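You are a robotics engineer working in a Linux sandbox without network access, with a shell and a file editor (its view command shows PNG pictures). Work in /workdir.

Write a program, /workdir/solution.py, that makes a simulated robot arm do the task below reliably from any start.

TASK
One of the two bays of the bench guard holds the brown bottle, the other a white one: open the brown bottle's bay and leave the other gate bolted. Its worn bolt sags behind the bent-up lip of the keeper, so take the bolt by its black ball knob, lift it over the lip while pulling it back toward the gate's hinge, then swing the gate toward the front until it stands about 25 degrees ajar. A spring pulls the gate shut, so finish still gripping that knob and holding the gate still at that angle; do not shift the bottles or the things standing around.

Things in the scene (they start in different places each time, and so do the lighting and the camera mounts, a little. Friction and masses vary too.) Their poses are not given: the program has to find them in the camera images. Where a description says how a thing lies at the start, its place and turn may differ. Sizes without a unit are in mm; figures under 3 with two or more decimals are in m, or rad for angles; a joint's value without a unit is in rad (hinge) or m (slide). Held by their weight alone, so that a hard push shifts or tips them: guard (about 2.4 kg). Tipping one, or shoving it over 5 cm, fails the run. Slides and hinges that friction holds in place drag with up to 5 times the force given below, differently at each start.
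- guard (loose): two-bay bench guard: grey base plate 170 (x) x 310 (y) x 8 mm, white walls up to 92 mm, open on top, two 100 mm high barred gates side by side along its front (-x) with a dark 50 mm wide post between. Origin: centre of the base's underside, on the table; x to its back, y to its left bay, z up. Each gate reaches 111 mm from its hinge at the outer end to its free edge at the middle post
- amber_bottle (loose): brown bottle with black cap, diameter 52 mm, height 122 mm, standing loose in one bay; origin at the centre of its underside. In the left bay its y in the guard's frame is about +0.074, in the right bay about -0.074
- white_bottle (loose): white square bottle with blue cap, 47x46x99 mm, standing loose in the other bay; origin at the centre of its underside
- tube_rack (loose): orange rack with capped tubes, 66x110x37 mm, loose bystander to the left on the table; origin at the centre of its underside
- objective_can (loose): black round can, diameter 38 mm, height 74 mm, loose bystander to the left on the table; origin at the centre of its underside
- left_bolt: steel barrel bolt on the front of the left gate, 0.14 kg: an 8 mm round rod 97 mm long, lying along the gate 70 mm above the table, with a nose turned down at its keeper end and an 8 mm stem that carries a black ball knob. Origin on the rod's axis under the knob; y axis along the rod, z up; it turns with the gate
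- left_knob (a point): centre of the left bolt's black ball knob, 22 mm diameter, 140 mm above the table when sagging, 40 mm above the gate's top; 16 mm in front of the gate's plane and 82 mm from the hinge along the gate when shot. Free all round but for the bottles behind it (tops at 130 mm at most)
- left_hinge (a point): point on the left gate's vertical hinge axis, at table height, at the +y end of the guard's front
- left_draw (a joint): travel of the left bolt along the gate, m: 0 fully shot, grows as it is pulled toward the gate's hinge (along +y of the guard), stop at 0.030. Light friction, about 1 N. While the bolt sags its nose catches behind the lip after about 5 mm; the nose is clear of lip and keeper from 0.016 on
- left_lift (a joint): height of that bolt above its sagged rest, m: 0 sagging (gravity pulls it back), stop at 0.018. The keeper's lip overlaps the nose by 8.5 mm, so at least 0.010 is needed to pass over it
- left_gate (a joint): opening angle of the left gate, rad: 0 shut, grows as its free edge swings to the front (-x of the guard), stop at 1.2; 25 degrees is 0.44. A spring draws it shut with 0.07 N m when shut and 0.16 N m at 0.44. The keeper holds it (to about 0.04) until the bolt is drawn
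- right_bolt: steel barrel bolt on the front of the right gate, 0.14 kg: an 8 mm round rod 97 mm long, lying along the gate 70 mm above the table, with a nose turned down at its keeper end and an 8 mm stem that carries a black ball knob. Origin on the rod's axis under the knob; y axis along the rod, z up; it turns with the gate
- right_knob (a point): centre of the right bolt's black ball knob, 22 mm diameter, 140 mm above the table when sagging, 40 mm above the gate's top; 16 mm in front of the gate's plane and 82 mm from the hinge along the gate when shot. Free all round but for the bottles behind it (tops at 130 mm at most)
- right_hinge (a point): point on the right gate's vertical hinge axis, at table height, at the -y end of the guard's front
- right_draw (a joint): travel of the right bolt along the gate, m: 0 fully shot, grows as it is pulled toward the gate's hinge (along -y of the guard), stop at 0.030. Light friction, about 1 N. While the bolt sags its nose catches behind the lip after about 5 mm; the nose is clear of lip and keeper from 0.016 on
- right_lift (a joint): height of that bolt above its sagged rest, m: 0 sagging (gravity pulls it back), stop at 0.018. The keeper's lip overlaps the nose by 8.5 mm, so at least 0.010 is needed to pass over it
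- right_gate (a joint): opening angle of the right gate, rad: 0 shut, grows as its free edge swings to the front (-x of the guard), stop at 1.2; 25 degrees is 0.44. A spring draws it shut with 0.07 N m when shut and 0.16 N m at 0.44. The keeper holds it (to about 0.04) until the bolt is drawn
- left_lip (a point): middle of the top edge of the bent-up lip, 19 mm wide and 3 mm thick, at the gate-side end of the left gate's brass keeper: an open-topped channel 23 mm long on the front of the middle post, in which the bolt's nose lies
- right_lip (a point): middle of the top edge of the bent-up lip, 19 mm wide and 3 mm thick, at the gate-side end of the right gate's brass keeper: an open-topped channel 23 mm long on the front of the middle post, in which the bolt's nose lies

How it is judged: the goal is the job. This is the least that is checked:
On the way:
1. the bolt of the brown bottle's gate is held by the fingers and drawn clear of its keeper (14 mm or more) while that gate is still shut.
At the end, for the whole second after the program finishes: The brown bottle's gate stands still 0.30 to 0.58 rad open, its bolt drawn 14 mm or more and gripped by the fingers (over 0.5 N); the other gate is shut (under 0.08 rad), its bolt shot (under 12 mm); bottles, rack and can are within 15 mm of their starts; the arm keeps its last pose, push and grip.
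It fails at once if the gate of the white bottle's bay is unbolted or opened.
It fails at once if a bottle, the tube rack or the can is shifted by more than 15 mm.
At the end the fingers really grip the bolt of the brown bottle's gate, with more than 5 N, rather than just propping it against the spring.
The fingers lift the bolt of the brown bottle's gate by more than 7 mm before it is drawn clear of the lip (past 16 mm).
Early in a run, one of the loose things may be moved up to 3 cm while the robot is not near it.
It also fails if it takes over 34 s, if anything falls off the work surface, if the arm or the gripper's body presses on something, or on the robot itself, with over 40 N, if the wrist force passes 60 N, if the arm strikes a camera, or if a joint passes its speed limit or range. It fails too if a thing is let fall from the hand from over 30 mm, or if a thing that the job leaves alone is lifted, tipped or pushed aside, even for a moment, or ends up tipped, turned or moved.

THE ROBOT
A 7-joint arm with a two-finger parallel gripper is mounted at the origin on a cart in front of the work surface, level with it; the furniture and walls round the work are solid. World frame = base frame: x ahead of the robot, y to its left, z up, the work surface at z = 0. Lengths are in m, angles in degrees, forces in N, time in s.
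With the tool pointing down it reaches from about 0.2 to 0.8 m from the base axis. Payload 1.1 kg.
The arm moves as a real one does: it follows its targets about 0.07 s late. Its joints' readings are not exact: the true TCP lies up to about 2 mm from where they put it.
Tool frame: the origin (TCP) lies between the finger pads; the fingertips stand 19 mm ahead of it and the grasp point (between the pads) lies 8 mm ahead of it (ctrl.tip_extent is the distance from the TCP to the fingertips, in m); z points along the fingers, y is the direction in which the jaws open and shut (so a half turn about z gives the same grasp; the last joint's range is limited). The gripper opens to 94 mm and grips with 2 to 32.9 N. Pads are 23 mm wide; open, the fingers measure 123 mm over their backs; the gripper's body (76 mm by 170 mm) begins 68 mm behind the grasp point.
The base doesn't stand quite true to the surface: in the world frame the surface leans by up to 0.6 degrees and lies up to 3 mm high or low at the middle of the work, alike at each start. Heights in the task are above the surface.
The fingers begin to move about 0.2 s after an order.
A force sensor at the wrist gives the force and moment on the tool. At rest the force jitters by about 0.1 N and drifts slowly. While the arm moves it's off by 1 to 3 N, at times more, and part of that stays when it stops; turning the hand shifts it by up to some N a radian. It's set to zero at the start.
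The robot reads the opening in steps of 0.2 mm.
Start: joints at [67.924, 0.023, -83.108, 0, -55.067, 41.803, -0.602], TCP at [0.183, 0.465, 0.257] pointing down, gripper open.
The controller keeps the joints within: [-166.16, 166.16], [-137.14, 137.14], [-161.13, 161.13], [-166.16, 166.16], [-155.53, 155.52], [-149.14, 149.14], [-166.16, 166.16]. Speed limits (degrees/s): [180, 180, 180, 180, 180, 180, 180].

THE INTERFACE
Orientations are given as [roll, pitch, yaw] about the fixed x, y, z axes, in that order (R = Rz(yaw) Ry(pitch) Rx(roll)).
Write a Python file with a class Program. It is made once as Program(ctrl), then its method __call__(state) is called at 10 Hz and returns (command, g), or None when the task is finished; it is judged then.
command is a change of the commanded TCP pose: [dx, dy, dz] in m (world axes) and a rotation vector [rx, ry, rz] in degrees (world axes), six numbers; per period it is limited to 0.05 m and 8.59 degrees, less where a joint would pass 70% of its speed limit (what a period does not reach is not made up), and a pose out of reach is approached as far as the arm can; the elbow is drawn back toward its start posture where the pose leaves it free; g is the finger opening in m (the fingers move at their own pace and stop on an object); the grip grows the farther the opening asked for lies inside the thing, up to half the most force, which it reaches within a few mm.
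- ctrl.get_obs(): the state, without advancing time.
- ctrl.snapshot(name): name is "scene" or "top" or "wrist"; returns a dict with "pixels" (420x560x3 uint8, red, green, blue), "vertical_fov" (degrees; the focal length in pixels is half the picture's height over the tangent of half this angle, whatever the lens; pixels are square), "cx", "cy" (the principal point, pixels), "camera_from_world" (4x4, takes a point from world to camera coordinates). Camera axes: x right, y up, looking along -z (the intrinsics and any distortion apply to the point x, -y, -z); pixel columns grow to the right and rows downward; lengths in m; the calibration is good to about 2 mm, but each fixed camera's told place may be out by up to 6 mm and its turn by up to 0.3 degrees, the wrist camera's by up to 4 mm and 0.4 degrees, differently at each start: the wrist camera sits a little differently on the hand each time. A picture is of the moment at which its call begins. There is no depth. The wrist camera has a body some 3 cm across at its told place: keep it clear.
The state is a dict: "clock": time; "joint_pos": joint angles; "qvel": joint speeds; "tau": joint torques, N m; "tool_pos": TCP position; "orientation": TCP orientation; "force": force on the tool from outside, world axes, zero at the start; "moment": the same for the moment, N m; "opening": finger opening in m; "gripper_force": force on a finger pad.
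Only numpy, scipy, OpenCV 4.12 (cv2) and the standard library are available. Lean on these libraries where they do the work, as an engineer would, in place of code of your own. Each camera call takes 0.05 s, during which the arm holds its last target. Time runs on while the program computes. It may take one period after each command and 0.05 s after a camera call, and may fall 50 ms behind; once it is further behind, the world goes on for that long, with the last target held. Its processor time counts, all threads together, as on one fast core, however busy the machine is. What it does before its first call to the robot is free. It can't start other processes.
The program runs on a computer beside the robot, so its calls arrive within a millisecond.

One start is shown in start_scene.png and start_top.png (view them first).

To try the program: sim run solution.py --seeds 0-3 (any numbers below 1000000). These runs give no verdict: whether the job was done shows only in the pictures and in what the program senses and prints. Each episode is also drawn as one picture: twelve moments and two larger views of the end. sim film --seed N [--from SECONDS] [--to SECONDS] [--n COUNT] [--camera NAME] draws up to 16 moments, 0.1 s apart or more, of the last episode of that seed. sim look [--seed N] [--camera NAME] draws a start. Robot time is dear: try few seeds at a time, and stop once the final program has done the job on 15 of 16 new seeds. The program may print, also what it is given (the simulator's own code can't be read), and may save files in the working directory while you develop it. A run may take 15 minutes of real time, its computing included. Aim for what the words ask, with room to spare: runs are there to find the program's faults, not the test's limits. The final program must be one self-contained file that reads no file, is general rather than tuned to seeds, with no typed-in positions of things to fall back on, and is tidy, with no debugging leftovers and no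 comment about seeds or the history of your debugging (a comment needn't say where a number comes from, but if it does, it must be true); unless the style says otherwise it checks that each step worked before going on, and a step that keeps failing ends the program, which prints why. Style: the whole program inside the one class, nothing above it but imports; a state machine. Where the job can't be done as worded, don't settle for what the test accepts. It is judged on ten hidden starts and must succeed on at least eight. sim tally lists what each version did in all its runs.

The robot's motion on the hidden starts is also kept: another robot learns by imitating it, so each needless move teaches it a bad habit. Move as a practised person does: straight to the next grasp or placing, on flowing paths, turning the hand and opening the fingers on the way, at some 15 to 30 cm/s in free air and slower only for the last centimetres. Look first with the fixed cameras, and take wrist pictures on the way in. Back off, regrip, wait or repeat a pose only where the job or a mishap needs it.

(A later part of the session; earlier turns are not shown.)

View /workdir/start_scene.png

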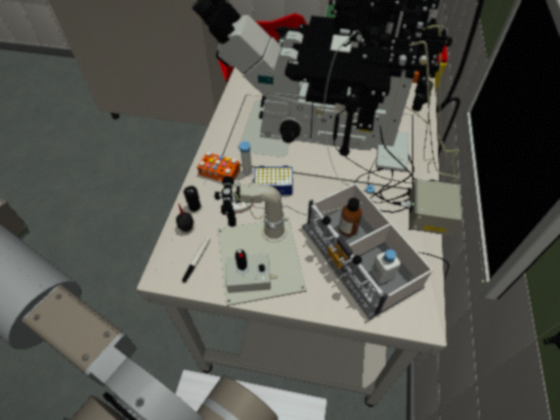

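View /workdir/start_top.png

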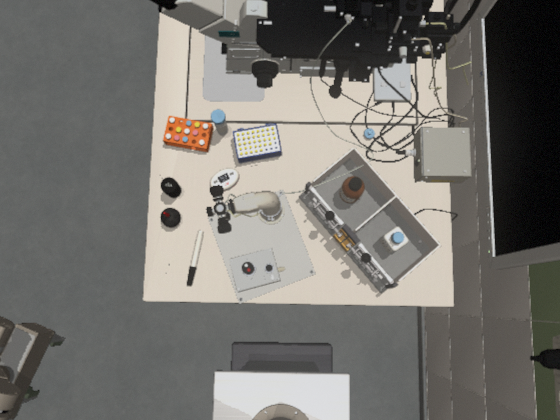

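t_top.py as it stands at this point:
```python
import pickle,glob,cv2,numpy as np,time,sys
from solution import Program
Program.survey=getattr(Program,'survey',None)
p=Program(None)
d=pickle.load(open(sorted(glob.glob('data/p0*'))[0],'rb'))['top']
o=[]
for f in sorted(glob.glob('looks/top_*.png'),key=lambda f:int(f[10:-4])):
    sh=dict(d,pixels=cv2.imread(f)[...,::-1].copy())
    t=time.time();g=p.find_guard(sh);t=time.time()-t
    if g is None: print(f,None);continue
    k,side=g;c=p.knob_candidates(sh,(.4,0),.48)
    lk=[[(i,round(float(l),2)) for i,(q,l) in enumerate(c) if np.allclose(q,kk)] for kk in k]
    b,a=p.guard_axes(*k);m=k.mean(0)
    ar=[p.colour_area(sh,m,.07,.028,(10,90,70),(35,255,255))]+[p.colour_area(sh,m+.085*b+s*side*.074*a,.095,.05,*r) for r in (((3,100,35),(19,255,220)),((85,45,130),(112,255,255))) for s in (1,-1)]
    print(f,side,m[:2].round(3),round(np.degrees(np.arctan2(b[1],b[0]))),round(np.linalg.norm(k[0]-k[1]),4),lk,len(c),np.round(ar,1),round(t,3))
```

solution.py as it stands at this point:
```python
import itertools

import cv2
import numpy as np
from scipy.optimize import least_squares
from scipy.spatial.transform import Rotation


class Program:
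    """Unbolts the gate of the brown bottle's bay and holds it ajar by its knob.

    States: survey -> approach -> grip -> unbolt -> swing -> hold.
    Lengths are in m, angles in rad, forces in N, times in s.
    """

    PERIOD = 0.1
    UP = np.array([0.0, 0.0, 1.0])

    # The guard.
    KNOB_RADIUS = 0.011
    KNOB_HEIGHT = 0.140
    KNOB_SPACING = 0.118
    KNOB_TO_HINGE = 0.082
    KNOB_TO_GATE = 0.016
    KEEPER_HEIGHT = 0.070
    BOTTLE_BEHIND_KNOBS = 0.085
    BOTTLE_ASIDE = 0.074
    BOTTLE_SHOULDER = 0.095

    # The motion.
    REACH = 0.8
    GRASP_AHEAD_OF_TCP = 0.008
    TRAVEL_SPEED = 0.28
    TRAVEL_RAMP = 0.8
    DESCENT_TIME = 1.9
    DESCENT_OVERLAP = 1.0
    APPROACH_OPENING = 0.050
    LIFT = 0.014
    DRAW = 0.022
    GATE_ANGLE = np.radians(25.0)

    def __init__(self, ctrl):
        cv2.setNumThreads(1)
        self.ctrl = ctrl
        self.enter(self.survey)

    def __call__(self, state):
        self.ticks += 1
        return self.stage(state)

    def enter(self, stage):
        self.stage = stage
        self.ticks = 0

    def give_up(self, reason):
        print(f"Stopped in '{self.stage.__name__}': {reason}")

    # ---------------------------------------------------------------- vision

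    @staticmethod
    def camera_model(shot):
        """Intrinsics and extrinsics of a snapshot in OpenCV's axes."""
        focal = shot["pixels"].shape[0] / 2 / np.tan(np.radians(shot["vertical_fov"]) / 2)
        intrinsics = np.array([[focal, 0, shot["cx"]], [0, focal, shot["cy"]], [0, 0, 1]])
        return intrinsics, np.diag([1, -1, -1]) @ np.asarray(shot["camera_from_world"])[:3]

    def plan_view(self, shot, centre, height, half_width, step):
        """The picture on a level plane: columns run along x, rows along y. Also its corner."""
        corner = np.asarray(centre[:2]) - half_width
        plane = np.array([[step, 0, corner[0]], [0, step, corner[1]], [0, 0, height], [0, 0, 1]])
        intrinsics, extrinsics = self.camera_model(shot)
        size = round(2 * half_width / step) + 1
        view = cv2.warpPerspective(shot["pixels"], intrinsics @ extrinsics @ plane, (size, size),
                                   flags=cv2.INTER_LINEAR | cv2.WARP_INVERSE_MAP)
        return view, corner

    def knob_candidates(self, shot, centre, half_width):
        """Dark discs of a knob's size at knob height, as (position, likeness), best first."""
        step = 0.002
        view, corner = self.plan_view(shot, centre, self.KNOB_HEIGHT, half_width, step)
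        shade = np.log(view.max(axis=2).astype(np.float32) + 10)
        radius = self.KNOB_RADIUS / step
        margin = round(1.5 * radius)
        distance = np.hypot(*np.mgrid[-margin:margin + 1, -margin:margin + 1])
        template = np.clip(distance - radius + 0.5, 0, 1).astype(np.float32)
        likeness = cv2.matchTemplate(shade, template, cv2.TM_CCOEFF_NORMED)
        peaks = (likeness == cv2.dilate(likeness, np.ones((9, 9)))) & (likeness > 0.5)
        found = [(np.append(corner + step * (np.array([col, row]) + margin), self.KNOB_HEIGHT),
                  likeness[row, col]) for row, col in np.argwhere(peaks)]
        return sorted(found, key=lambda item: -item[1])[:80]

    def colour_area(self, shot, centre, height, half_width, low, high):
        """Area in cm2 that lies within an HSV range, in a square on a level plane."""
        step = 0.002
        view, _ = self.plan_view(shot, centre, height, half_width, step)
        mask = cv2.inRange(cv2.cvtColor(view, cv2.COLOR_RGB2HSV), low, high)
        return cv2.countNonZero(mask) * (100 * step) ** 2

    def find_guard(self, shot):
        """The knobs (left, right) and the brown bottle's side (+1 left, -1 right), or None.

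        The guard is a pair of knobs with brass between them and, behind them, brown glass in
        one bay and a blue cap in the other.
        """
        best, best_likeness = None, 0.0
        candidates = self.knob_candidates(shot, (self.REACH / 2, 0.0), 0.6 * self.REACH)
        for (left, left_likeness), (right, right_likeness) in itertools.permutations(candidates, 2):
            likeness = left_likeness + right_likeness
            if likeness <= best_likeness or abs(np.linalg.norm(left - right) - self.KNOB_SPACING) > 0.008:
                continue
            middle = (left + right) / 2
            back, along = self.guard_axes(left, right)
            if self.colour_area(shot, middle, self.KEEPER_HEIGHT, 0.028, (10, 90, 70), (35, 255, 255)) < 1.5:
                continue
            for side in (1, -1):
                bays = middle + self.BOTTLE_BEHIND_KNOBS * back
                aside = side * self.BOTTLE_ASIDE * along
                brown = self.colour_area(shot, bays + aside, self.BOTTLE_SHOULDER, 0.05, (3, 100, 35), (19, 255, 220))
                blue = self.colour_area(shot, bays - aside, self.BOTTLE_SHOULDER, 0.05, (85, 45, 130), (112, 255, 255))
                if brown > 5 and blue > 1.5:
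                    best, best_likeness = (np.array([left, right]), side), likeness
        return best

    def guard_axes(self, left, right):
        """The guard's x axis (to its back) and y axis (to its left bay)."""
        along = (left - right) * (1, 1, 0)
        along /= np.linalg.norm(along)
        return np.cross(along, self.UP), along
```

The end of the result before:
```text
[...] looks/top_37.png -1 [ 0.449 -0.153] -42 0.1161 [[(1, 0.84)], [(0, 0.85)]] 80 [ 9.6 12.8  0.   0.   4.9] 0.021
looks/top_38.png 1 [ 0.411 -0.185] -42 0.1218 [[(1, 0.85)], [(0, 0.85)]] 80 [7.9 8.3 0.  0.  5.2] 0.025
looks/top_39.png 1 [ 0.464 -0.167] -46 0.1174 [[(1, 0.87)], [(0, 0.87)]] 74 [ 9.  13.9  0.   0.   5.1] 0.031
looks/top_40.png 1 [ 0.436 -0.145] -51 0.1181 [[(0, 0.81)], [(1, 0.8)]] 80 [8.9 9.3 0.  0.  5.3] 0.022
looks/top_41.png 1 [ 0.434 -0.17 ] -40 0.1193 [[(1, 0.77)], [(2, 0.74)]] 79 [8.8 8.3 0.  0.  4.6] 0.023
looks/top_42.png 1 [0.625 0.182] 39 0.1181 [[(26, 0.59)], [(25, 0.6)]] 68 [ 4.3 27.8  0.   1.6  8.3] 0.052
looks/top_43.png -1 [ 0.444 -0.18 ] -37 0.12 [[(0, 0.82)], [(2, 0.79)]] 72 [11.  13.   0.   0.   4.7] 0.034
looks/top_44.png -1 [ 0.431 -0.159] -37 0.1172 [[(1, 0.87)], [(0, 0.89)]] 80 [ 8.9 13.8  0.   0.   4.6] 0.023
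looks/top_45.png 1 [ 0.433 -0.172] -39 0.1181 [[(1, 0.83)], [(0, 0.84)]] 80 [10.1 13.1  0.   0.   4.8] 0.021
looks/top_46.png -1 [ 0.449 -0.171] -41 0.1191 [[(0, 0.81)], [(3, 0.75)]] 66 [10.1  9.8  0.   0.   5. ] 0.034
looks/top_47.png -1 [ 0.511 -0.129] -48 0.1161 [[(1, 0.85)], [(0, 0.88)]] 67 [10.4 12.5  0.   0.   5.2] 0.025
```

```bash
cd /workdir; sed -i 's/(3, 100, 35), (19, 255, 220)/(3, 60, 35), (19, 255, 190)/; s/(10, 90, 70), (35, 255, 255)/(10, 70, 70), (35, 255, 255)/; s/likeness > 0.5)/likeness > 0.62)/' solution.py; sed -i 's/(3,100,35),(19,255,220)/(3,60,35),(19,255,190)/; s/(10,90,70)/(10,70,70)/' t_top.py; python3 t_top.py | cut -c10-
```

```text
_0.png -1 [ 0.44 -0.17] -50 0.1193 [[(1, 0.89)], [(0, 0.9)]] 18 [11.6 14.9  0.   0.   5.1] 0.045
_1.png -1 [ 0.477 -0.168] -36 0.1188 [[(0, 0.85)], [(1, 0.85)]] 17 [10.8 16.8  0.   0.   4.6] 0.026
_2.png -1 [ 0.458 -0.154] -48 0.1189 [[(0, 0.84)], [(1, 0.83)]] 20 [10.9 15.1  0.   0.   4.9] 0.023
_3.png -1 [ 0.422 -0.162] -42 0.1189 [[(0, 0.82)], [(1, 0.79)]] 17 [11.  14.4  0.   0.   4.9] 0.022
_4.png -1 [ 0.437 -0.144] -48 0.1204 [[(1, 0.86)], [(0, 0.86)]] 19 [10.8 14.9  0.   0.   5.2] 0.021
_5.png 1 [ 0.443 -0.161] -45 0.116 [[(0, 0.82)], [(1, 0.79)]] 20 [10.  16.4  0.   0.   4.7] 0.022
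_6.png 1 [ 0.455 -0.151] -46 0.1132 [[(0, 0.82)], [(1, 0.82)]] 17 [ 7.3 11.   0.   0.   4.7] 0.036
_7.png -1 [ 0.435 -0.148] -47 0.1175 [[(0, 0.83)], [(1, 0.81)]] 16 [ 9.5 14.7  0.   0.   5. ] 0.029
_8.png 1 [ 0.45  -0.169] -39 0.1153 [[(0, 0.86)], [(1, 0.84)]] 19 [11.1 16.8  0.   0.   4.8] 0.036
_9.png 1 [ 0.459 -0.173] -41 0.1191 [[(0, 0.82)], [(1, 0.82)]] 18 [10.  14.1  0.   0.   5. ] 0.025
_10.png -1 [ 0.487 -0.136] -47 0.1175 [[(0, 0.81)], [(1, 0.81)]] 18 [11.1 14.6  0.   0.   4.6] 0.023
_11.png 1 [ 0.441 -0.16 ] -50 0.1178 [[(0, 0.87)], [(1, 0.83)]] 18 [10.4 17.   0.   0.   5.2] 0.028
_12.png -1 [ 0.473 -0.105] -49 0.1191 [[(0, 0.85)], [(1, 0.84)]] 17 [10.  14.2  0.   0.   4.9] 0.02
_13.png -1 [ 0.464 -0.143] -46 0.123 [[(2, 0.77)], [(1, 0.77)]] 17 [10.6 13.8  0.   0.   5.2] 0.031
_14.png 1 [ 0.434 -0.155] -36 0.1216 [[(0, 0.86)], [(1, 0.84)]] 19 [11.8 15.2  0.   0.   5. ] 0.04
_15.png 1 [ 0.446 -0.125] -50 0.1206 [[(0, 0.79)], [(2, 0.79)]] 13 [ 9.  12.2  0.   0.   4.8] 0.019
_16.png -1 [ 0.431 -0.169] -45 0.116 [[(1, 0.8)], [(0, 0.82)]] 18 [ 9.8 14.2  0.   0.   4.8] 0.019
_17.png 1 [ 0.472 -0.165] -44 0.1202 [[(2, 0.76)], [(1, 0.79)]] 18 [11.4 15.7  0.   0.   4.2] 0.019
_18.png 1 [ 0.442 -0.146] -49 0.1163 [[(1, 0.88)], [(0, 0.88)]] 21 [11.  15.3  0.   0.   4.5] 0.021
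_19.png 1 [ 0.453 -0.122] -49 0.1148 [[(0, 0.81)], [(1, 0.81)]] 18 [10.5 14.9  0.   0.   4.8] 0.02
_20.png 1 [ 0.412 -0.144] -42 0.1189 [[(1, 0.79)], [(3, 0.72)]] 21 [ 7.9 14.3  0.   0.   4.4] 0.021
_21.png 1 [ 0.429 -0.137] -51 0.1165 [[(2, 0.8)], [(0, 0.82)]] 19 [ 9.3 14.7  0.   0.   4.9] 0.019
_22.png 1 [ 0.427 -0.14 ] -43 0.1146 [[(1, 0.88)], [(0, 0.88)]] 20 [10.1 14.5  0.   0.   5. ] 0.019
_23.png -1 [ 0.447 -0.112] -51 0.1153 [[(0, 0.85)], [(1, 0.83)]] 16 [10.7 16.8  0.   0.   4.6] 0.02
_24.png -1 [ 0.479 -0.171] -44 0.1188 [[(1, 0.81)], [(2, 0.76)]] 19 [ 8.6 15.9  0.   0.   4.7] 0.02
_25.png -1 [ 0.466 -0.156] -46 0.116 [[(0, 0.81)], [(3, 0.74)]] 17 [10.  14.3  0.   0.   4.8] 0.019
_26.png 1 [ 0.417 -0.152] -40 0.1206 [[(1, 0.82)], [(0, 0.85)]] 18 [ 9.4 13.8  0.   0.   5.2] 0.021
_27.png -1 [ 0.455 -0.137] -48 0.1161 [[(0, 0.82)], [(1, 0.82)]] 17 [ 9.1 14.5  0.   0.   4.6] 0.019
_28.png -1 [ 0.489 -0.063] -49 0.1191 [[(0, 0.83)], [(1, 0.83)]] 26 [ 9.4 14.2  0.   0.   5. ] 0.019
_29.png -1 [ 0.423 -0.144] -47 0.1175 [[(1, 0.83)], [(0, 0.84)]] 17 [11.2 15.2  0.   0.   4.5] 0.021
_30.png 1 [ 0.46  -0.146] -44 0.116 [[(1, 0.86)], [(0, 0.86)]] 19 [ 8.8 16.2  0.   0.   4.7] 0.02
_31.png -1 [ 0.441 -0.146] -44 0.1174 [[(1, 0.83)], [(0, 0.83)]] 20 [ 8.7 15.4  0.   0.   4.6] 0.021
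_32.png 1 [ 0.416 -0.13 ] -46 0.116 [[(0, 0.83)], [(1, 0.83)]] 19 [ 8.8 13.4  0.   0.   4.9] 0.019
_33.png -1 [ 0.405 -0.16 ] -47 0.1175 [[(1, 0.86)], [(0, 0.88)]] 22 [ 9.  14.2  0.   0.   5. ] 0.019
_34.png 1 [ 0.453 -0.157] -41 0.1191 [[(2, 0.74)], [(1, 0.75)]] 13 [ 9.6 12.6  0.   0.   4.9] 0.021
_35.png 1 [ 0.397 -0.151] -38 0.114 [[(2, 0.79)], [(1, 0.81)]] 15 [ 9.  11.5  0.   0.   4.8] 0.021
_36.png -1 [ 0.423 -0.168] -44 0.1174 [[(1, 0.81)], [(0, 0.84)]] 17 [ 9.6 13.7  0.   0.   4.7] 0.022
_37.png -1 [ 0.449 -0.153] -42 0.1161 [[(1, 0.84)], [(0, 0.85)]] 19 [10.3 14.5  0.   0.   4.9] 0.021
_38.png 1 [ 0.411 -0.185] -42 0.1218 [[(1, 0.85)], [(0, 0.85)]] 12 [ 9.7 12.7  0.   0.   5.2] 0.02
_39.png 1 [ 0.464 -0.167] -46 0.1174 [[(1, 0.87)], [(0, 0.87)]] 17 [10.4 16.1  0.   0.   5.1] 0.021
_40.png 1 [ 0.436 -0.145] -51 0.1181 [[(0, 0.81)], [(1, 0.8)]] 15 [10.1 14.7  0.   0.   5.3] 0.02
_41.png 1 [ 0.434 -0.17 ] -40 0.1193 [[(1, 0.77)], [(2, 0.74)]] 18 [10.7 12.9  0.   0.   4.6] 0.022
_42.png -1 [ 0.432 -0.16 ] -42 0.1189 [[(0, 0.8)], [(1, 0.8)]] 17 [ 8.2 11.5  0.   0.   5. ] 0.02
_43.png -1 [ 0.444 -0.18 ] -37 0.12 [[(0, 0.82)], [(2, 0.79)]] 16 [11.9 15.8  0.   0.   4.7] 0.02
_44.png -1 [ 0.431 -0.159] -37 0.1172 [[(1, 0.87)], [(0, 0.89)]] 19 [ 9.9 16.3  0.   0.   4.6] 0.021
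_45.png 1 [ 0.433 -0.172] -39 0.1181 [[(1, 0.83)], [(0, 0.84)]] 21 [11.  15.5  0.   0.   4.8] 0.022
_46.png -1 [ 0.449 -0.171] -41 0.1191 [[(0, 0.81)], [(3, 0.75)]] 16 [10.8 13.8  0.   0.   5. ] 0.02
_47.png -1 [ 0.511 -0.129] -48 0.1161 [[(1, 0.85)], [(0, 0.88)]] 19 [11.2 14.1  0.   0.   5.2] 0.023
```

```bash
cd /workdir; cat >> solution.py <<'E'

    def fit_knob(self, shot, guess):
        """The centre of the ball near `guess`, from its outline in a close picture, or None."""
        intrinsics, extrinsics = self.camera_model(shot)
        pixel = intrinsics @ extrinsics @ np.append(guess, 1)
        radius = intrinsics[0, 0] * self.KNOB_RADIUS / pixel[2]

        # The outline is the sharpest step from dark to light along each of a fan of spokes.
        angles = np.linspace(0, 2 * np.pi, 72, endpoint=False)
        spokes = np.stack([np.cos(angles), np.sin(angles)], axis=1)
        radii = np.arange(0.65 * radius, 1.45 * radius, 0.25)
        samples = (pixel[:2] / pixel[2] + spokes[:, None] * radii[:, None]).astype(np.float32)
        shade = np.log(shot["pixels"].max(axis=2).astype(np.float32) + 10)
        profiles = cv2.remap(shade, samples, None, cv2.INTER_LINEAR, borderMode=cv2.BORDER_REPLICATE)
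        steps = np.gradient(cv2.blur(profiles, (5, 1)), axis=1)
        outline = samples[np.arange(len(angles)), steps.argmax(axis=1)]

        # The sight lines through the outline graze the ball.
        eye = -extrinsics[:, :3].T @ extrinsics[:, 3]
        rays = np.c_[outline, np.ones(len(outline))] @ np.linalg.inv(intrinsics).T @ extrinsics[:, :3]
        rays /= np.linalg.norm(rays, axis=1, keepdims=True)
        fit = least_squares(lambda c: np.linalg.norm(np.cross(rays, c - eye), axis=1) - self.KNOB_RADIUS,
                            guess, loss="cauchy", f_scale=0.0003, x_scale=0.001, max_nfev=30)
        if np.mean(np.abs(fit.fun) < 0.0006) < 0.6 or abs(fit.x[2] - self.KNOB_HEIGHT) > 0.02:
            return None
        return fit.x

    def find_knobs(self, shot):
        """Both knobs from a wrist picture, near where they were last seen, or None."""
        candidates = self.knob_candidates(shot, self.knobs.mean(axis=0), 0.13)
        for (left, _), (right, _) in itertools.permutations(candidates, 2):
            pair = np.array([left, right])
            if (abs(np.linalg.norm(left - right) - self.KNOB_SPACING) < 0.009
                    and np.linalg.norm(pair - self.knobs, axis=1).max() < 0.055):
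                fits = [self.fit_knob(shot, knob) for knob in pair]
                if all(fit is not None for fit in fits):
                    return np.array(fits)
        return None

    # ---------------------------------------------------------------- motion

    @staticmethod
    def ease(time, start, duration):
        """Smooth progress from 0 to 1 over an interval."""
        return (1 - np.cos(np.pi * np.clip((time - start) / duration, 0, 1))) / 2

    @staticmethod
    def cruise(time, duration, ramp):
        """Progress from 0 to 1 at a steady pace between smooth ramps."""
        def ramped(t):
            rising = np.clip(t, 0, ramp)
            return (rising - ramp / np.pi * np.sin(np.pi * rising / ramp)) / 2 + max(t - ramp, 0)
        return (ramped(time) - ramped(time - duration + ramp)) / (duration - ramp)

    def move(self, position, yaw, opening):
        """The command that takes the TCP target to a pose with the fingers pointing down."""
        rotation = Rotation.from_euler("xyz", [np.pi, 0, yaw])
        turn = (rotation * self.target_rotation.inv()).as_rotvec(degrees=True)
        command = np.r_[position - self.target_position, turn]
        self.target_position, self.target_rotation = position, rotation
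        return command, opening

    def grasp_pose(self):
        """TCP x, y, z and yaw for gripping the knob, with the jaws closing along the gate."""
        back, _ = self.guard_axes(*self.knobs)
        yaw = np.arctan2(-back[1], -back[0])
        yaw = self.start_pose[3] + (yaw - self.start_pose[3] + np.pi) % (2 * np.pi) - np.pi
        return np.append(self.knobs[self.bay] + self.GRASP_AHEAD_OF_TCP * self.UP, yaw)

    # ---------------------------------------------------------------- states

    def survey(self, state):
        found = self.find_guard(self.ctrl.snapshot("top"))
        if found is None:
            return self.give_up("the guard was not found")
        self.knobs, self.side = found
        self.bay = 0 if self.side > 0 else 1
        self.target_position = np.array(state["tool_pos"])
        self.target_rotation = Rotation.from_euler("xyz", state["orientation"], degrees=True)
        self.start_pose = np.append(state["tool_pos"], np.radians(state["orientation"][2]))
        self.goal = self.grasp_pose()
        distance = np.linalg.norm((self.goal - self.start_pose)[:2])
        self.travel_time = distance / self.TRAVEL_SPEED + self.TRAVEL_RAMP
        self.enter(self.approach)
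        return self(state)

    def approach(self, state):
        time = self.ticks * self.PERIOD
        if time > self.travel_time - 1.2:
            shot = self.ctrl.snapshot("wrist")
            knobs = self.find_knobs(shot)
            if knobs is not None:
                self.knobs = knobs
        self.goal += 0.4 * (self.grasp_pose() - self.goal)
        across = self.cruise(time, self.travel_time, self.TRAVEL_RAMP)
        down = self.ease(time, self.travel_time - self.DESCENT_OVERLAP, self.DESCENT_TIME)
        turned = self.ease(time, 0, self.travel_time - 0.5)
        pose = self.start_pose + (self.goal - self.start_pose) * (across, across, down, turned)
        if time > self.travel_time + 1.6:
            return None
        return self.move(pose[:3], pose[3], self.APPROACH_OPENING)
E
cat > dev_tail.py <<'E'

import pickle as _pk, time as _t, os as _os
_Base = Program
class _Ctl:
    def __init__(s,c,log): s.c=c; s.log=log; s.tip_extent=c.tip_extent
    def get_obs(s): return s.c.get_obs()
    def snapshot(s,n):
        st=s.c.get_obs(); sh=s.c.snapshot(n); s.log['shots'].append((n,st,sh)); return sh
class Program(_Base):
    def __init__(s,ctrl):
        s.log=dict(shots=[],rows=[]); s.raw=ctrl
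        super().__init__(_Ctl(ctrl,s.log))
    def __call__(s,st):
        if getattr(s,'_in',0): return super().__call__(st)
        s._in=1; t=_t.process_time(); r=super().__call__(st); t=_t.process_time()-t; s._in=0
        s.log['rows'].append(dict(st=st,stage=s.stage.__name__,tgt=getattr(s,'target_position',np.zeros(3)).copy(),knobs=np.array(getattr(s,'knobs',np.zeros((2,3)))),side=getattr(s,'side',0),cpu=t,r=r))
        if r is None:
            for n in ('wrist','top','scene'): s.ctrl.snapshot(n)
            f='data/run_%d.pkl'%int(_t.time()*1000); _pk.dump(s.log,open(f,'wb')); print(f,'side',getattr(s,'side',0),s.stage.__name__,'t=%.2f'%st['clock'])
        return r
E
cat > show.py <<'E'
import pickle,sys,numpy as np
np.set_printoptions(precision=1,suppress=True,linewidth=200,floatmode='fixed')
L=pickle.load(open(sys.argv[1],'rb'))
k=L['rows'][-1]['knobs'];a=(k[0]-k[1])*[1,1,0];a/=np.linalg.norm(a);R=np.array([np.cross(a,[0,0,1]),a,[0,0,1]]);side=L['rows'][-1]['side'];o=k[0 if side>0 else 1]
for r in L['rows']:
    s=r['st'];print('%.2f %-8s'%(s['clock'],r['stage']),'pos',R@(s['tool_pos']-o)*1e3,'tgt',R@(r['tgt']-o)*1e3,'ori',s['orientation'],'F',R@s['force'],'op %.1f g %.1f'%(s['opening']*1e3,s['gripper_force']),'k',R@(r['knobs'][0 if side>0 else 1]-o)*1e3,'cpu %.0f'%(r['cpu']*1e3))
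print(s['joint_pos'],o*1e3,np.linalg.norm(k[0]-k[1])*1e3)
E
cat solution.py dev_tail.py > dev.py; sim run dev.py --seeds 5; python3 show.py $(ls data/run_* | tail -1)
```

```text
seed 5: ran (7.65 s)
  peaks (forces smoothed over 0.04 s; joint_speed as a share of its limit): {'wrist_N': 1.81, 'joint_speed': 0.23}
  printed:
    data/run_1799215230001.pkl side 1 approach t=6.15
seed 5 drawn, picture: /workdir/pics/film_3_5.png
1 run
0.00 approach pos [-645.7  178.9  116.7] tgt [-645.3  178.8  116.7] ori [ 180.0   -0.1 -111.5] F [0.0 0.0 0.0] op 94.0 g 0.0 k [0.0 0.0 0.0] cpu 50
0.15 approach pos [-645.7  178.9  116.7] tgt [-643.0  178.2  116.7] ori [ 180.0   -0.1 -111.6] F [ 0.2 -0.1  0.2] op 94.0 g 0.0 k [0.0 0.0 0.0] cpu 0
0.25 approach pos [-645.8  179.1  117.4] tgt [-636.9  176.5  116.7] ori [ 180.0    0.0 -112.2] F [ 0.8 -1.0 -0.1] op 94.0 g 0.0 k [0.0 0.0 0.0] cpu 0
0.35 approach pos [-644.2  179.8  120.0] tgt [-626.1  173.5  116.7] ori [ 180.0    0.5 -113.5] F [-0.9  0.5  0.5] op 81.4 g 0.0 k [0.0 0.0 0.0] cpu 0
0.45 approach pos [-636.0  177.2  119.8] tgt [-610.0  169.0  116.7] ori [ 180.0    0.4 -115.7] F [-0.8 -0.2  0.6] op 62.0 g 0.0 k [0.0 0.0 0.0] cpu 0
0.55 approach pos [-622.2  172.9  118.7] tgt [-589.0  163.2  116.7] ori [ 180.0    0.3 -118.7] F [-0.3 -0.6  0.0] op 51.5 g 0.0 k [0.0 0.0 0.0] cpu 0
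0.65 approach pos [-603.7  167.6  118.4] tgt [-564.4  156.4  116.7] ori [ 180.0    0.2 -122.3] F [-0.2  0.9  0.1] op 50.1 g 0.0 k [0.0 0.0 0.0] cpu 0
0.75 approach pos [-581.4  161.5  118.5] tgt [-537.7  149.0  116.7] ori [ 180.0    0.2 -126.5] F [-0.6  0.5 -0.3] op 50.1 g 0.0 k [0.0 0.0 0.0] cpu 0
0.85 approach pos [-556.1  154.5  118.7] tgt [-510.8  141.5  116.7] ori [ 180.0    0.2 -131.2] F [ 1.2  1.0 -1.2] op 50.1 g 0.0 k [0.0 0.0 0.0] cpu 0
0.95 approach pos [-529.3  147.0  118.9] tgt [-483.8  134.1  116.7] ori [ 179.9    0.3 -136.5] F [-0.8  0.8  1.0] op 50.1 g 0.0 k [0.0 0.0 0.0] cpu 0
1.05 approach pos [-502.4  139.6  119.0] tgt [-456.8  126.6  116.7] ori [ 179.9    0.3 -142.2] F [-1.9 -1.4  0.6] op 50.1 g 0.0 k [0.0 0.0 0.0] cpu 1
1.15 approach pos [-475.4  132.2  119.0] tgt [-429.8  119.1  116.7] ori [ 179.9    0.3 -148.3] F [-0.3  0.1  3.3] op 50.1 g 0.0 k [0.0 0.0 0.0] cpu 0
1.25 approach pos [-448.5  124.7  119.0] tgt [-402.8  111.6  116.7] ori [ 179.9    0.3 -154.6] F [-1.1 -0.8  1.0] op 50.1 g 0.0 k [0.0 0.0 0.0] cpu 0
1.35 approach pos [-421.5  117.3  118.9] tgt [-375.8  104.2  116.7] ori [ 179.9    0.3 -161.1] F [-0.0 -0.3 -1.2] op 50.1 g 0.0 k [0.0 0.0 0.0] cpu 0
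1.45 approach pos [-394.6  110.0  118.9] tgt [-348.9   96.7  116.7] ori [ 179.9    0.3 -167.8] F [ 2.3  0.9 -0.3] op 50.1 g 0.0 k [0.0 0.0 0.0] cpu 0
1.55 approach pos [-367.6  102.6  118.9] tgt [-321.9   89.2  116.7] ori [ 179.9    0.3 -174.4] F [ 0.8  1.0 -1.0] op 50.1 g 0.0 k [0.0 0.0 0.0] cpu 0
1.65 approach pos [-340.7   95.2  118.9] tgt [-294.9   81.7  116.7] ori [179.9   0.2 179.1] F [-0.4  1.9 -0.4] op 50.1 g 0.0 k [0.0 0.0 0.0] cpu 0
1.75 approach pos [-313.9   87.0  118.9] tgt [-267.9   74.2  116.7] ori [179.8   0.2 172.7] F [ 0.9 -1.0  2.5] op 50.1 g 0.0 k [0.0 0.0 0.0] cpu 0
1.85 approach pos [-288.2   77.1  117.9] tgt [-240.9   66.8  116.7] ori [179.9   0.1 166.5] F [ 1.9  0.9 -1.5] op 50.1 g 0.0 k [0.0 0.0 0.0] cpu 0
1.95 approach pos [-261.8   69.0  116.9] tgt [-213.9   59.3  116.7] ori [180.0   0.1 160.8] F [ 0.7 -0.2  0.7] op 50.1 g 0.0 k [0.0 0.0 0.0] cpu 7
2.10 approach pos [-233.9   61.2  116.9] tgt [-187.0   51.8  116.7] ori [180.0   0.0 155.1] F [1.2 0.9 1.3] op 50.1 g 0.0 k [0.0 0.0 0.0] cpu 7
2.25 approach pos [-207.2   54.3  117.2] tgt [-160.0   44.3  116.7] ori [180.0   0.0 150.3] F [-1.1 -1.0  0.6] op 50.1 g 0.0 k [0.0 0.0 0.0] cpu 7
2.40 approach pos [-180.2   47.2  117.3] tgt [-133.0   36.9  115.8] ori [180.0  -0.0 146.0] F [ 0.3 -1.8  0.3] op 50.1 g 0.0 k [0.0 0.0 0.0] cpu 7
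2.55 approach pos [-153.1   40.2  117.1] tgt [-106.0   29.4  113.5] ori [180.0  -0.0 142.3] F [0.4 0.1 0.0] op 50.1 g 0.0 k [0.0 0.0 0.0] cpu 5
2.70 approach pos [-125.8   33.1  115.9] tgt [-79.5  22.0 109.8] ori [180.0  -0.0 139.2] F [-0.0  1.0  1.0] op 50.1 g 0.0 k [0.0 0.0 0.0] cpu 5
2.85 approach pos [-98.7  26.0 113.1] tgt [-55.0  15.3 104.8] ori [-180.0   -0.0  136.9] F [-0.4  0.4 -0.1] op 50.1 g 0.0 k [0.0 0.0 0.0] cpu 7
3.00 approach pos [-72.5  19.1 108.9] tgt [-34.4   9.5  98.7] ori [-180.0   -0.0  135.3] F [ 1.4 -0.6  0.8] op 50.1 g 0.0 k [0.0 0.0 0.0] cpu 7
3.15 approach pos [-48.9  12.9 103.4] tgt [-18.7   5.2  91.5] ori [-180.0   -0.0  134.5] F [ 1.0 -1.2  0.5] op 50.1 g 0.0 k [0.0 0.0 0.0] cpu 8
3.30 approach pos [-29.4   8.0  96.7] tgt [-8.2  2.3 83.6] ori [180.0   0.0 134.3] F [ 0.1 -0.1  2.6] op 50.1 g 0.0 k [0.0 0.0 0.0] cpu 7
3.45 approach pos [-15.5   3.8  89.2] tgt [-2.4  0.7 75.1] ori [-179.9   -0.1  134.3] F [ 0.2 -1.1  0.3] op 50.1 g 0.0 k [0.0 0.0 0.0] cpu 7
3.60 approach pos [-6.2  1.7 81.4] tgt [-0.3  0.1 66.2] ori [-180.0    0.0  134.3] F [-0.2 -0.0  0.1] op 50.1 g 0.0 k [0.0 0.0 0.0] cpu 9
3.75 approach pos [ 0.3  2.0 75.8] tgt [ 0.0 -0.0 57.2] ori [179.8   0.4 134.3] F [ 1.7 -0.2  0.4] op 50.1 g 0.0 k [0.0 0.0 0.0] cpu 8
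3.90 approach pos [ 1.4  1.6 66.5] tgt [-0.0  0.0 48.4] ori [179.8   0.4 134.3] F [ 0.7  0.7 -0.5] op 50.1 g 0.0 k [0.0 0.0 0.0] cpu 9
4.05 approach pos [ 0.4  0.9 55.7] tgt [ 0.0 -0.0 39.9] ori [179.9   0.2 134.3] F [2.1 0.4 1.3] op 50.1 g 0.0 k [0.0 0.0 0.0] cpu 7
4.20 approach pos [ 0.2  0.4 46.3] tgt [ 0.0 -0.0 32.1] ori [-180.0    0.2  134.3] F [ 1.0 -0.3  0.7] op 50.1 g 0.0 k [0.0 0.0 0.0] cpu 7
4.35 approach pos [ 0.1  0.2 37.8] tgt [-0.0  0.0 25.1] ori [-180.0    0.1  134.3] F [1.2 0.8 1.3] op 50.1 g 0.0 k [0.0 0.0 0.0] cpu 6
4.50 approach pos [ 0.1  0.2 30.1] tgt [ 0.0 -0.0 19.1] ori [-180.0    0.1  134.3] F [0.6 0.4 0.5] op 50.1 g 0.0 k [0.0 0.0 0.0] cpu 5
4.65 approach pos [ 0.0  0.1 23.4] tgt [-0.0  0.0 14.2] ori [-180.0    0.1  134.3] F [1.2 0.9 0.1] op 50.1 g 0.0 k [0.0 0.0 0.0] cpu 4
4.80 approach pos [ 0.0  0.1 17.9] tgt [ 0.0 -0.0 10.7] ori [-180.0    0.1  134.3] F [ 0.9 -0.1 -0.5] op 50.1 g 0.0 k [0.0 0.0 0.0] cpu 10
4.95 approach pos [-0.0  0.1 13.6] tgt [ 0.0 -0.0  8.6] ori [-180.0    0.1  134.3] F [ 0.4  0.0 -0.0] op 50.1 g 0.0 k [0.0 0.0 0.0] cpu 8
5.10 approach pos [-0.0  0.1 10.6] tgt [ 0.0 -0.0  8.0] ori [-180.0    0.1  134.3] F [0.4 1.0 0.2] op 50.1 g 0.0 k [0.0 0.0 0.0] cpu 7
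5.25 approach pos [-0.0  0.1  9.1] tgt [ 0.0 -0.0  8.0] ori [-180.0    0.1  134.3] F [0.9 0.3 0.5] op 50.1 g 0.0 k [0.0 0.0 0.0] cpu 7
5.40 approach pos [0.0 0.1 8.8] tgt [ 0.0 -0.0  8.0] ori [-180.0    0.1  134.3] F [1.1 0.3 0.1] op 50.1 g 0.0 k [0.0 0.0 0.0] cpu 8
5.55 approach pos [0.0 0.2 8.8] tgt [ 0.0 -0.0  8.0] ori [-180.0    0.1  134.3] F [1.3 0.4 0.1] op 50.1 g 0.0 k [0.0 0.0 0.0] cpu 8
5.70 approach pos [0.0 0.2 8.8] tgt [ 0.0 -0.0  8.0] ori [-180.0    0.1  134.3] F [1.2 0.3 0.1] op 50.1 g 0.0 k [0.0 0.0 0.0] cpu 8
5.85 approach pos [0.0 0.1 8.8] tgt [ 0.0 -0.0  8.0] ori [-180.0    0.1  134.3] F [1.3 0.3 0.3] op 50.1 g 0.0 k [0.0 0.0 0.0] cpu 8
6.00 approach pos [0.0 0.1 8.8] tgt [ 0.0 -0.0  8.0] ori [-180.0    0.1  134.3] F [1.2 0.2 0.3] op 50.1 g 0.0 k [0.0 0.0 0.0] cpu 4
6.15 approach pos [0.0 0.2 8.8] tgt [ 0.0 -0.0  8.0] ori [-180.0    0.1  134.3] F [1.2 0.3 0.3] op 50.1 g 0.0 k [0.0 0.0 0.0] cpu 8
[-14.1   5.9 -90.4  -0.1 -49.8  33.8  31.6] [ 506.0 -122.0  140.0] 120.2164714171897
```

```bash
cd /workdir; cat > sheet.py <<'E'
import pickle,sys,numpy as np,cv2
L=pickle.load(open(sys.argv[1],'rb'))
w=[(st,s) for n,st,s in L['shots'] if n=='wrist']
idx=eval(sys.argv[2]) if len(sys.argv)>2 else range(len(w))
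im=[cv2.putText(w[i][1]['pixels'][...,::-1].copy(),'%.2f'%w[i][0]['clock'],(5,20),0,.7,(0,0,255),2) for i in idx]
while len(im)%3: im.append(im[0]*0)
cv2.imwrite('m.png',np.vstack([np.hstack(im[i:i+3]) for i in range(0,len(im),3)]))
E
python3 sheet.py $(ls data/run_* | tail -1) "[2,4,6,8,10,13,16,19,-1]"
```

View /workdir/m.png

View /workdir/pics/film_3_5.png

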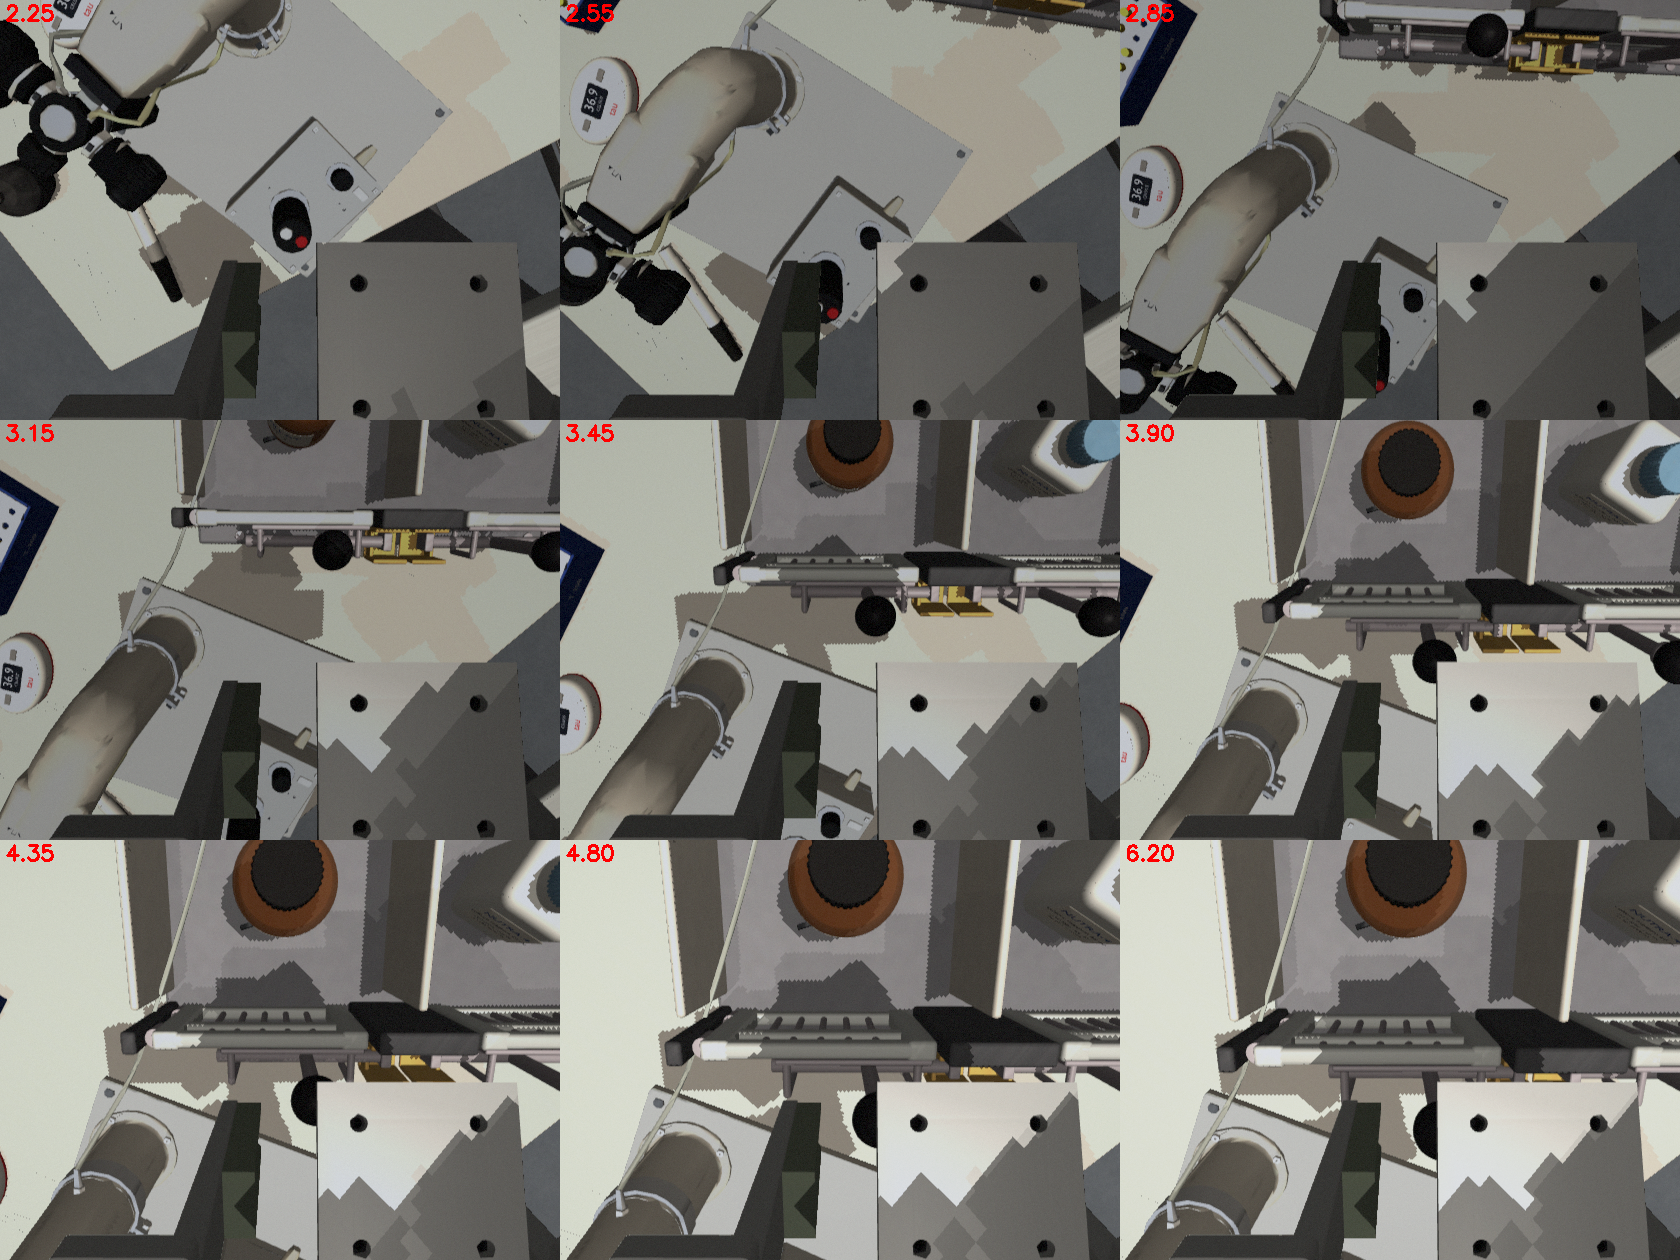

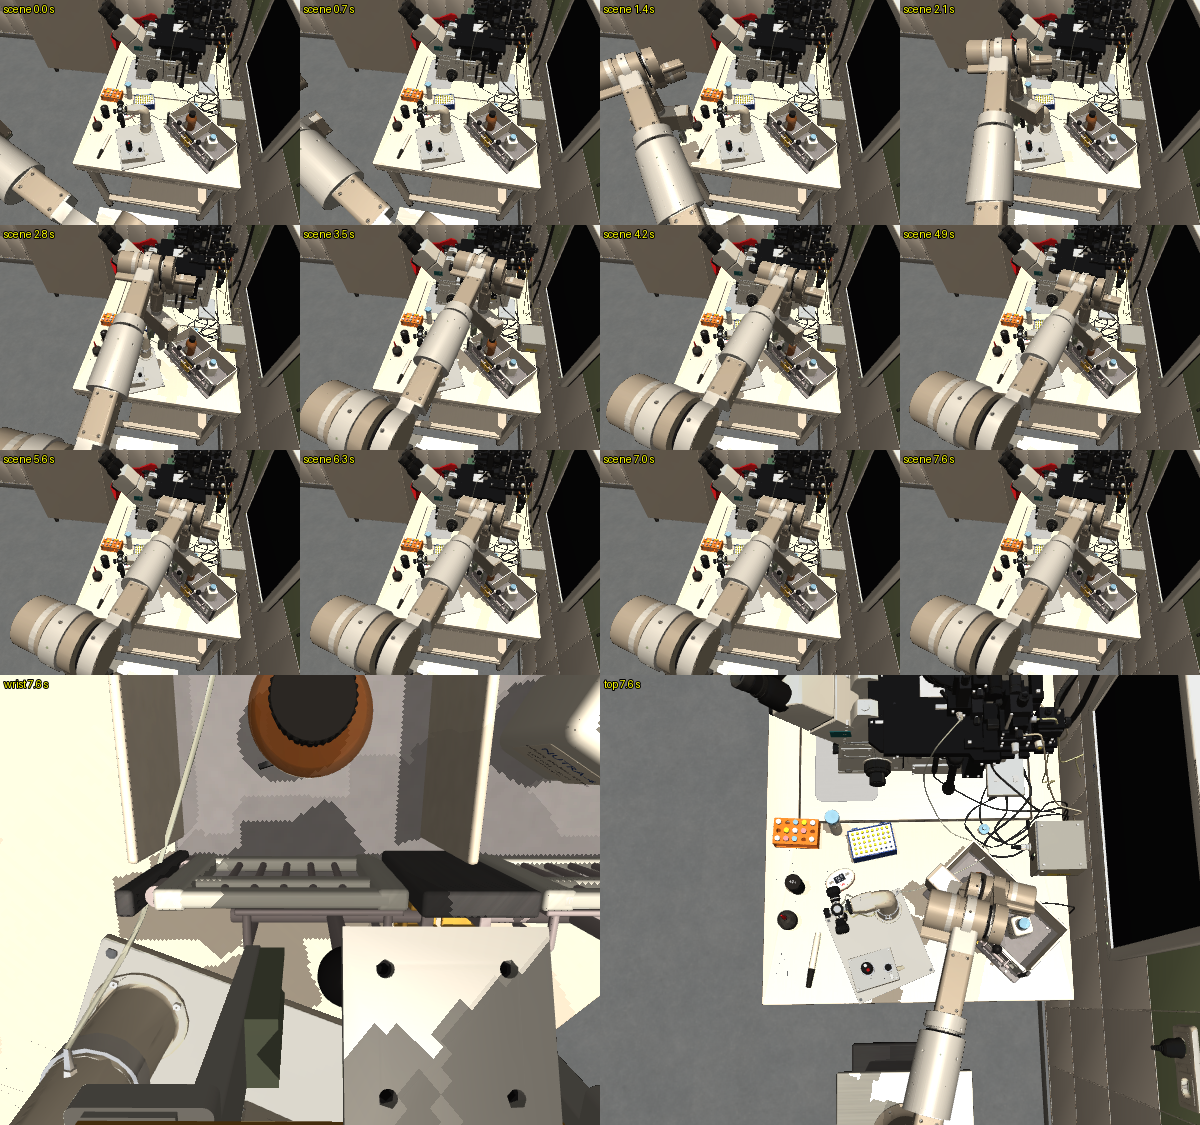

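```bash
cd /workdir; for s in $(seq 0 47); do p=$(sim look --seed $s --camera wrist | awk '{print $2}'); mv $p looks/wrist_$s.png; done
python3 -c "
import cv2,numpy as np
im=[cv2.resize(cv2.imread(f'looks/wrist_{s}.png')[190:,130:],None,fx=.65,fy=.65,interpolation=cv2.INTER_AREA) for s in range(48)]
cv2.imwrite('m2.png',np.vstack([np.hstack(im[i:i+6]) for i in range(0,48,6)]))
"
```

View /workdir/m2.png

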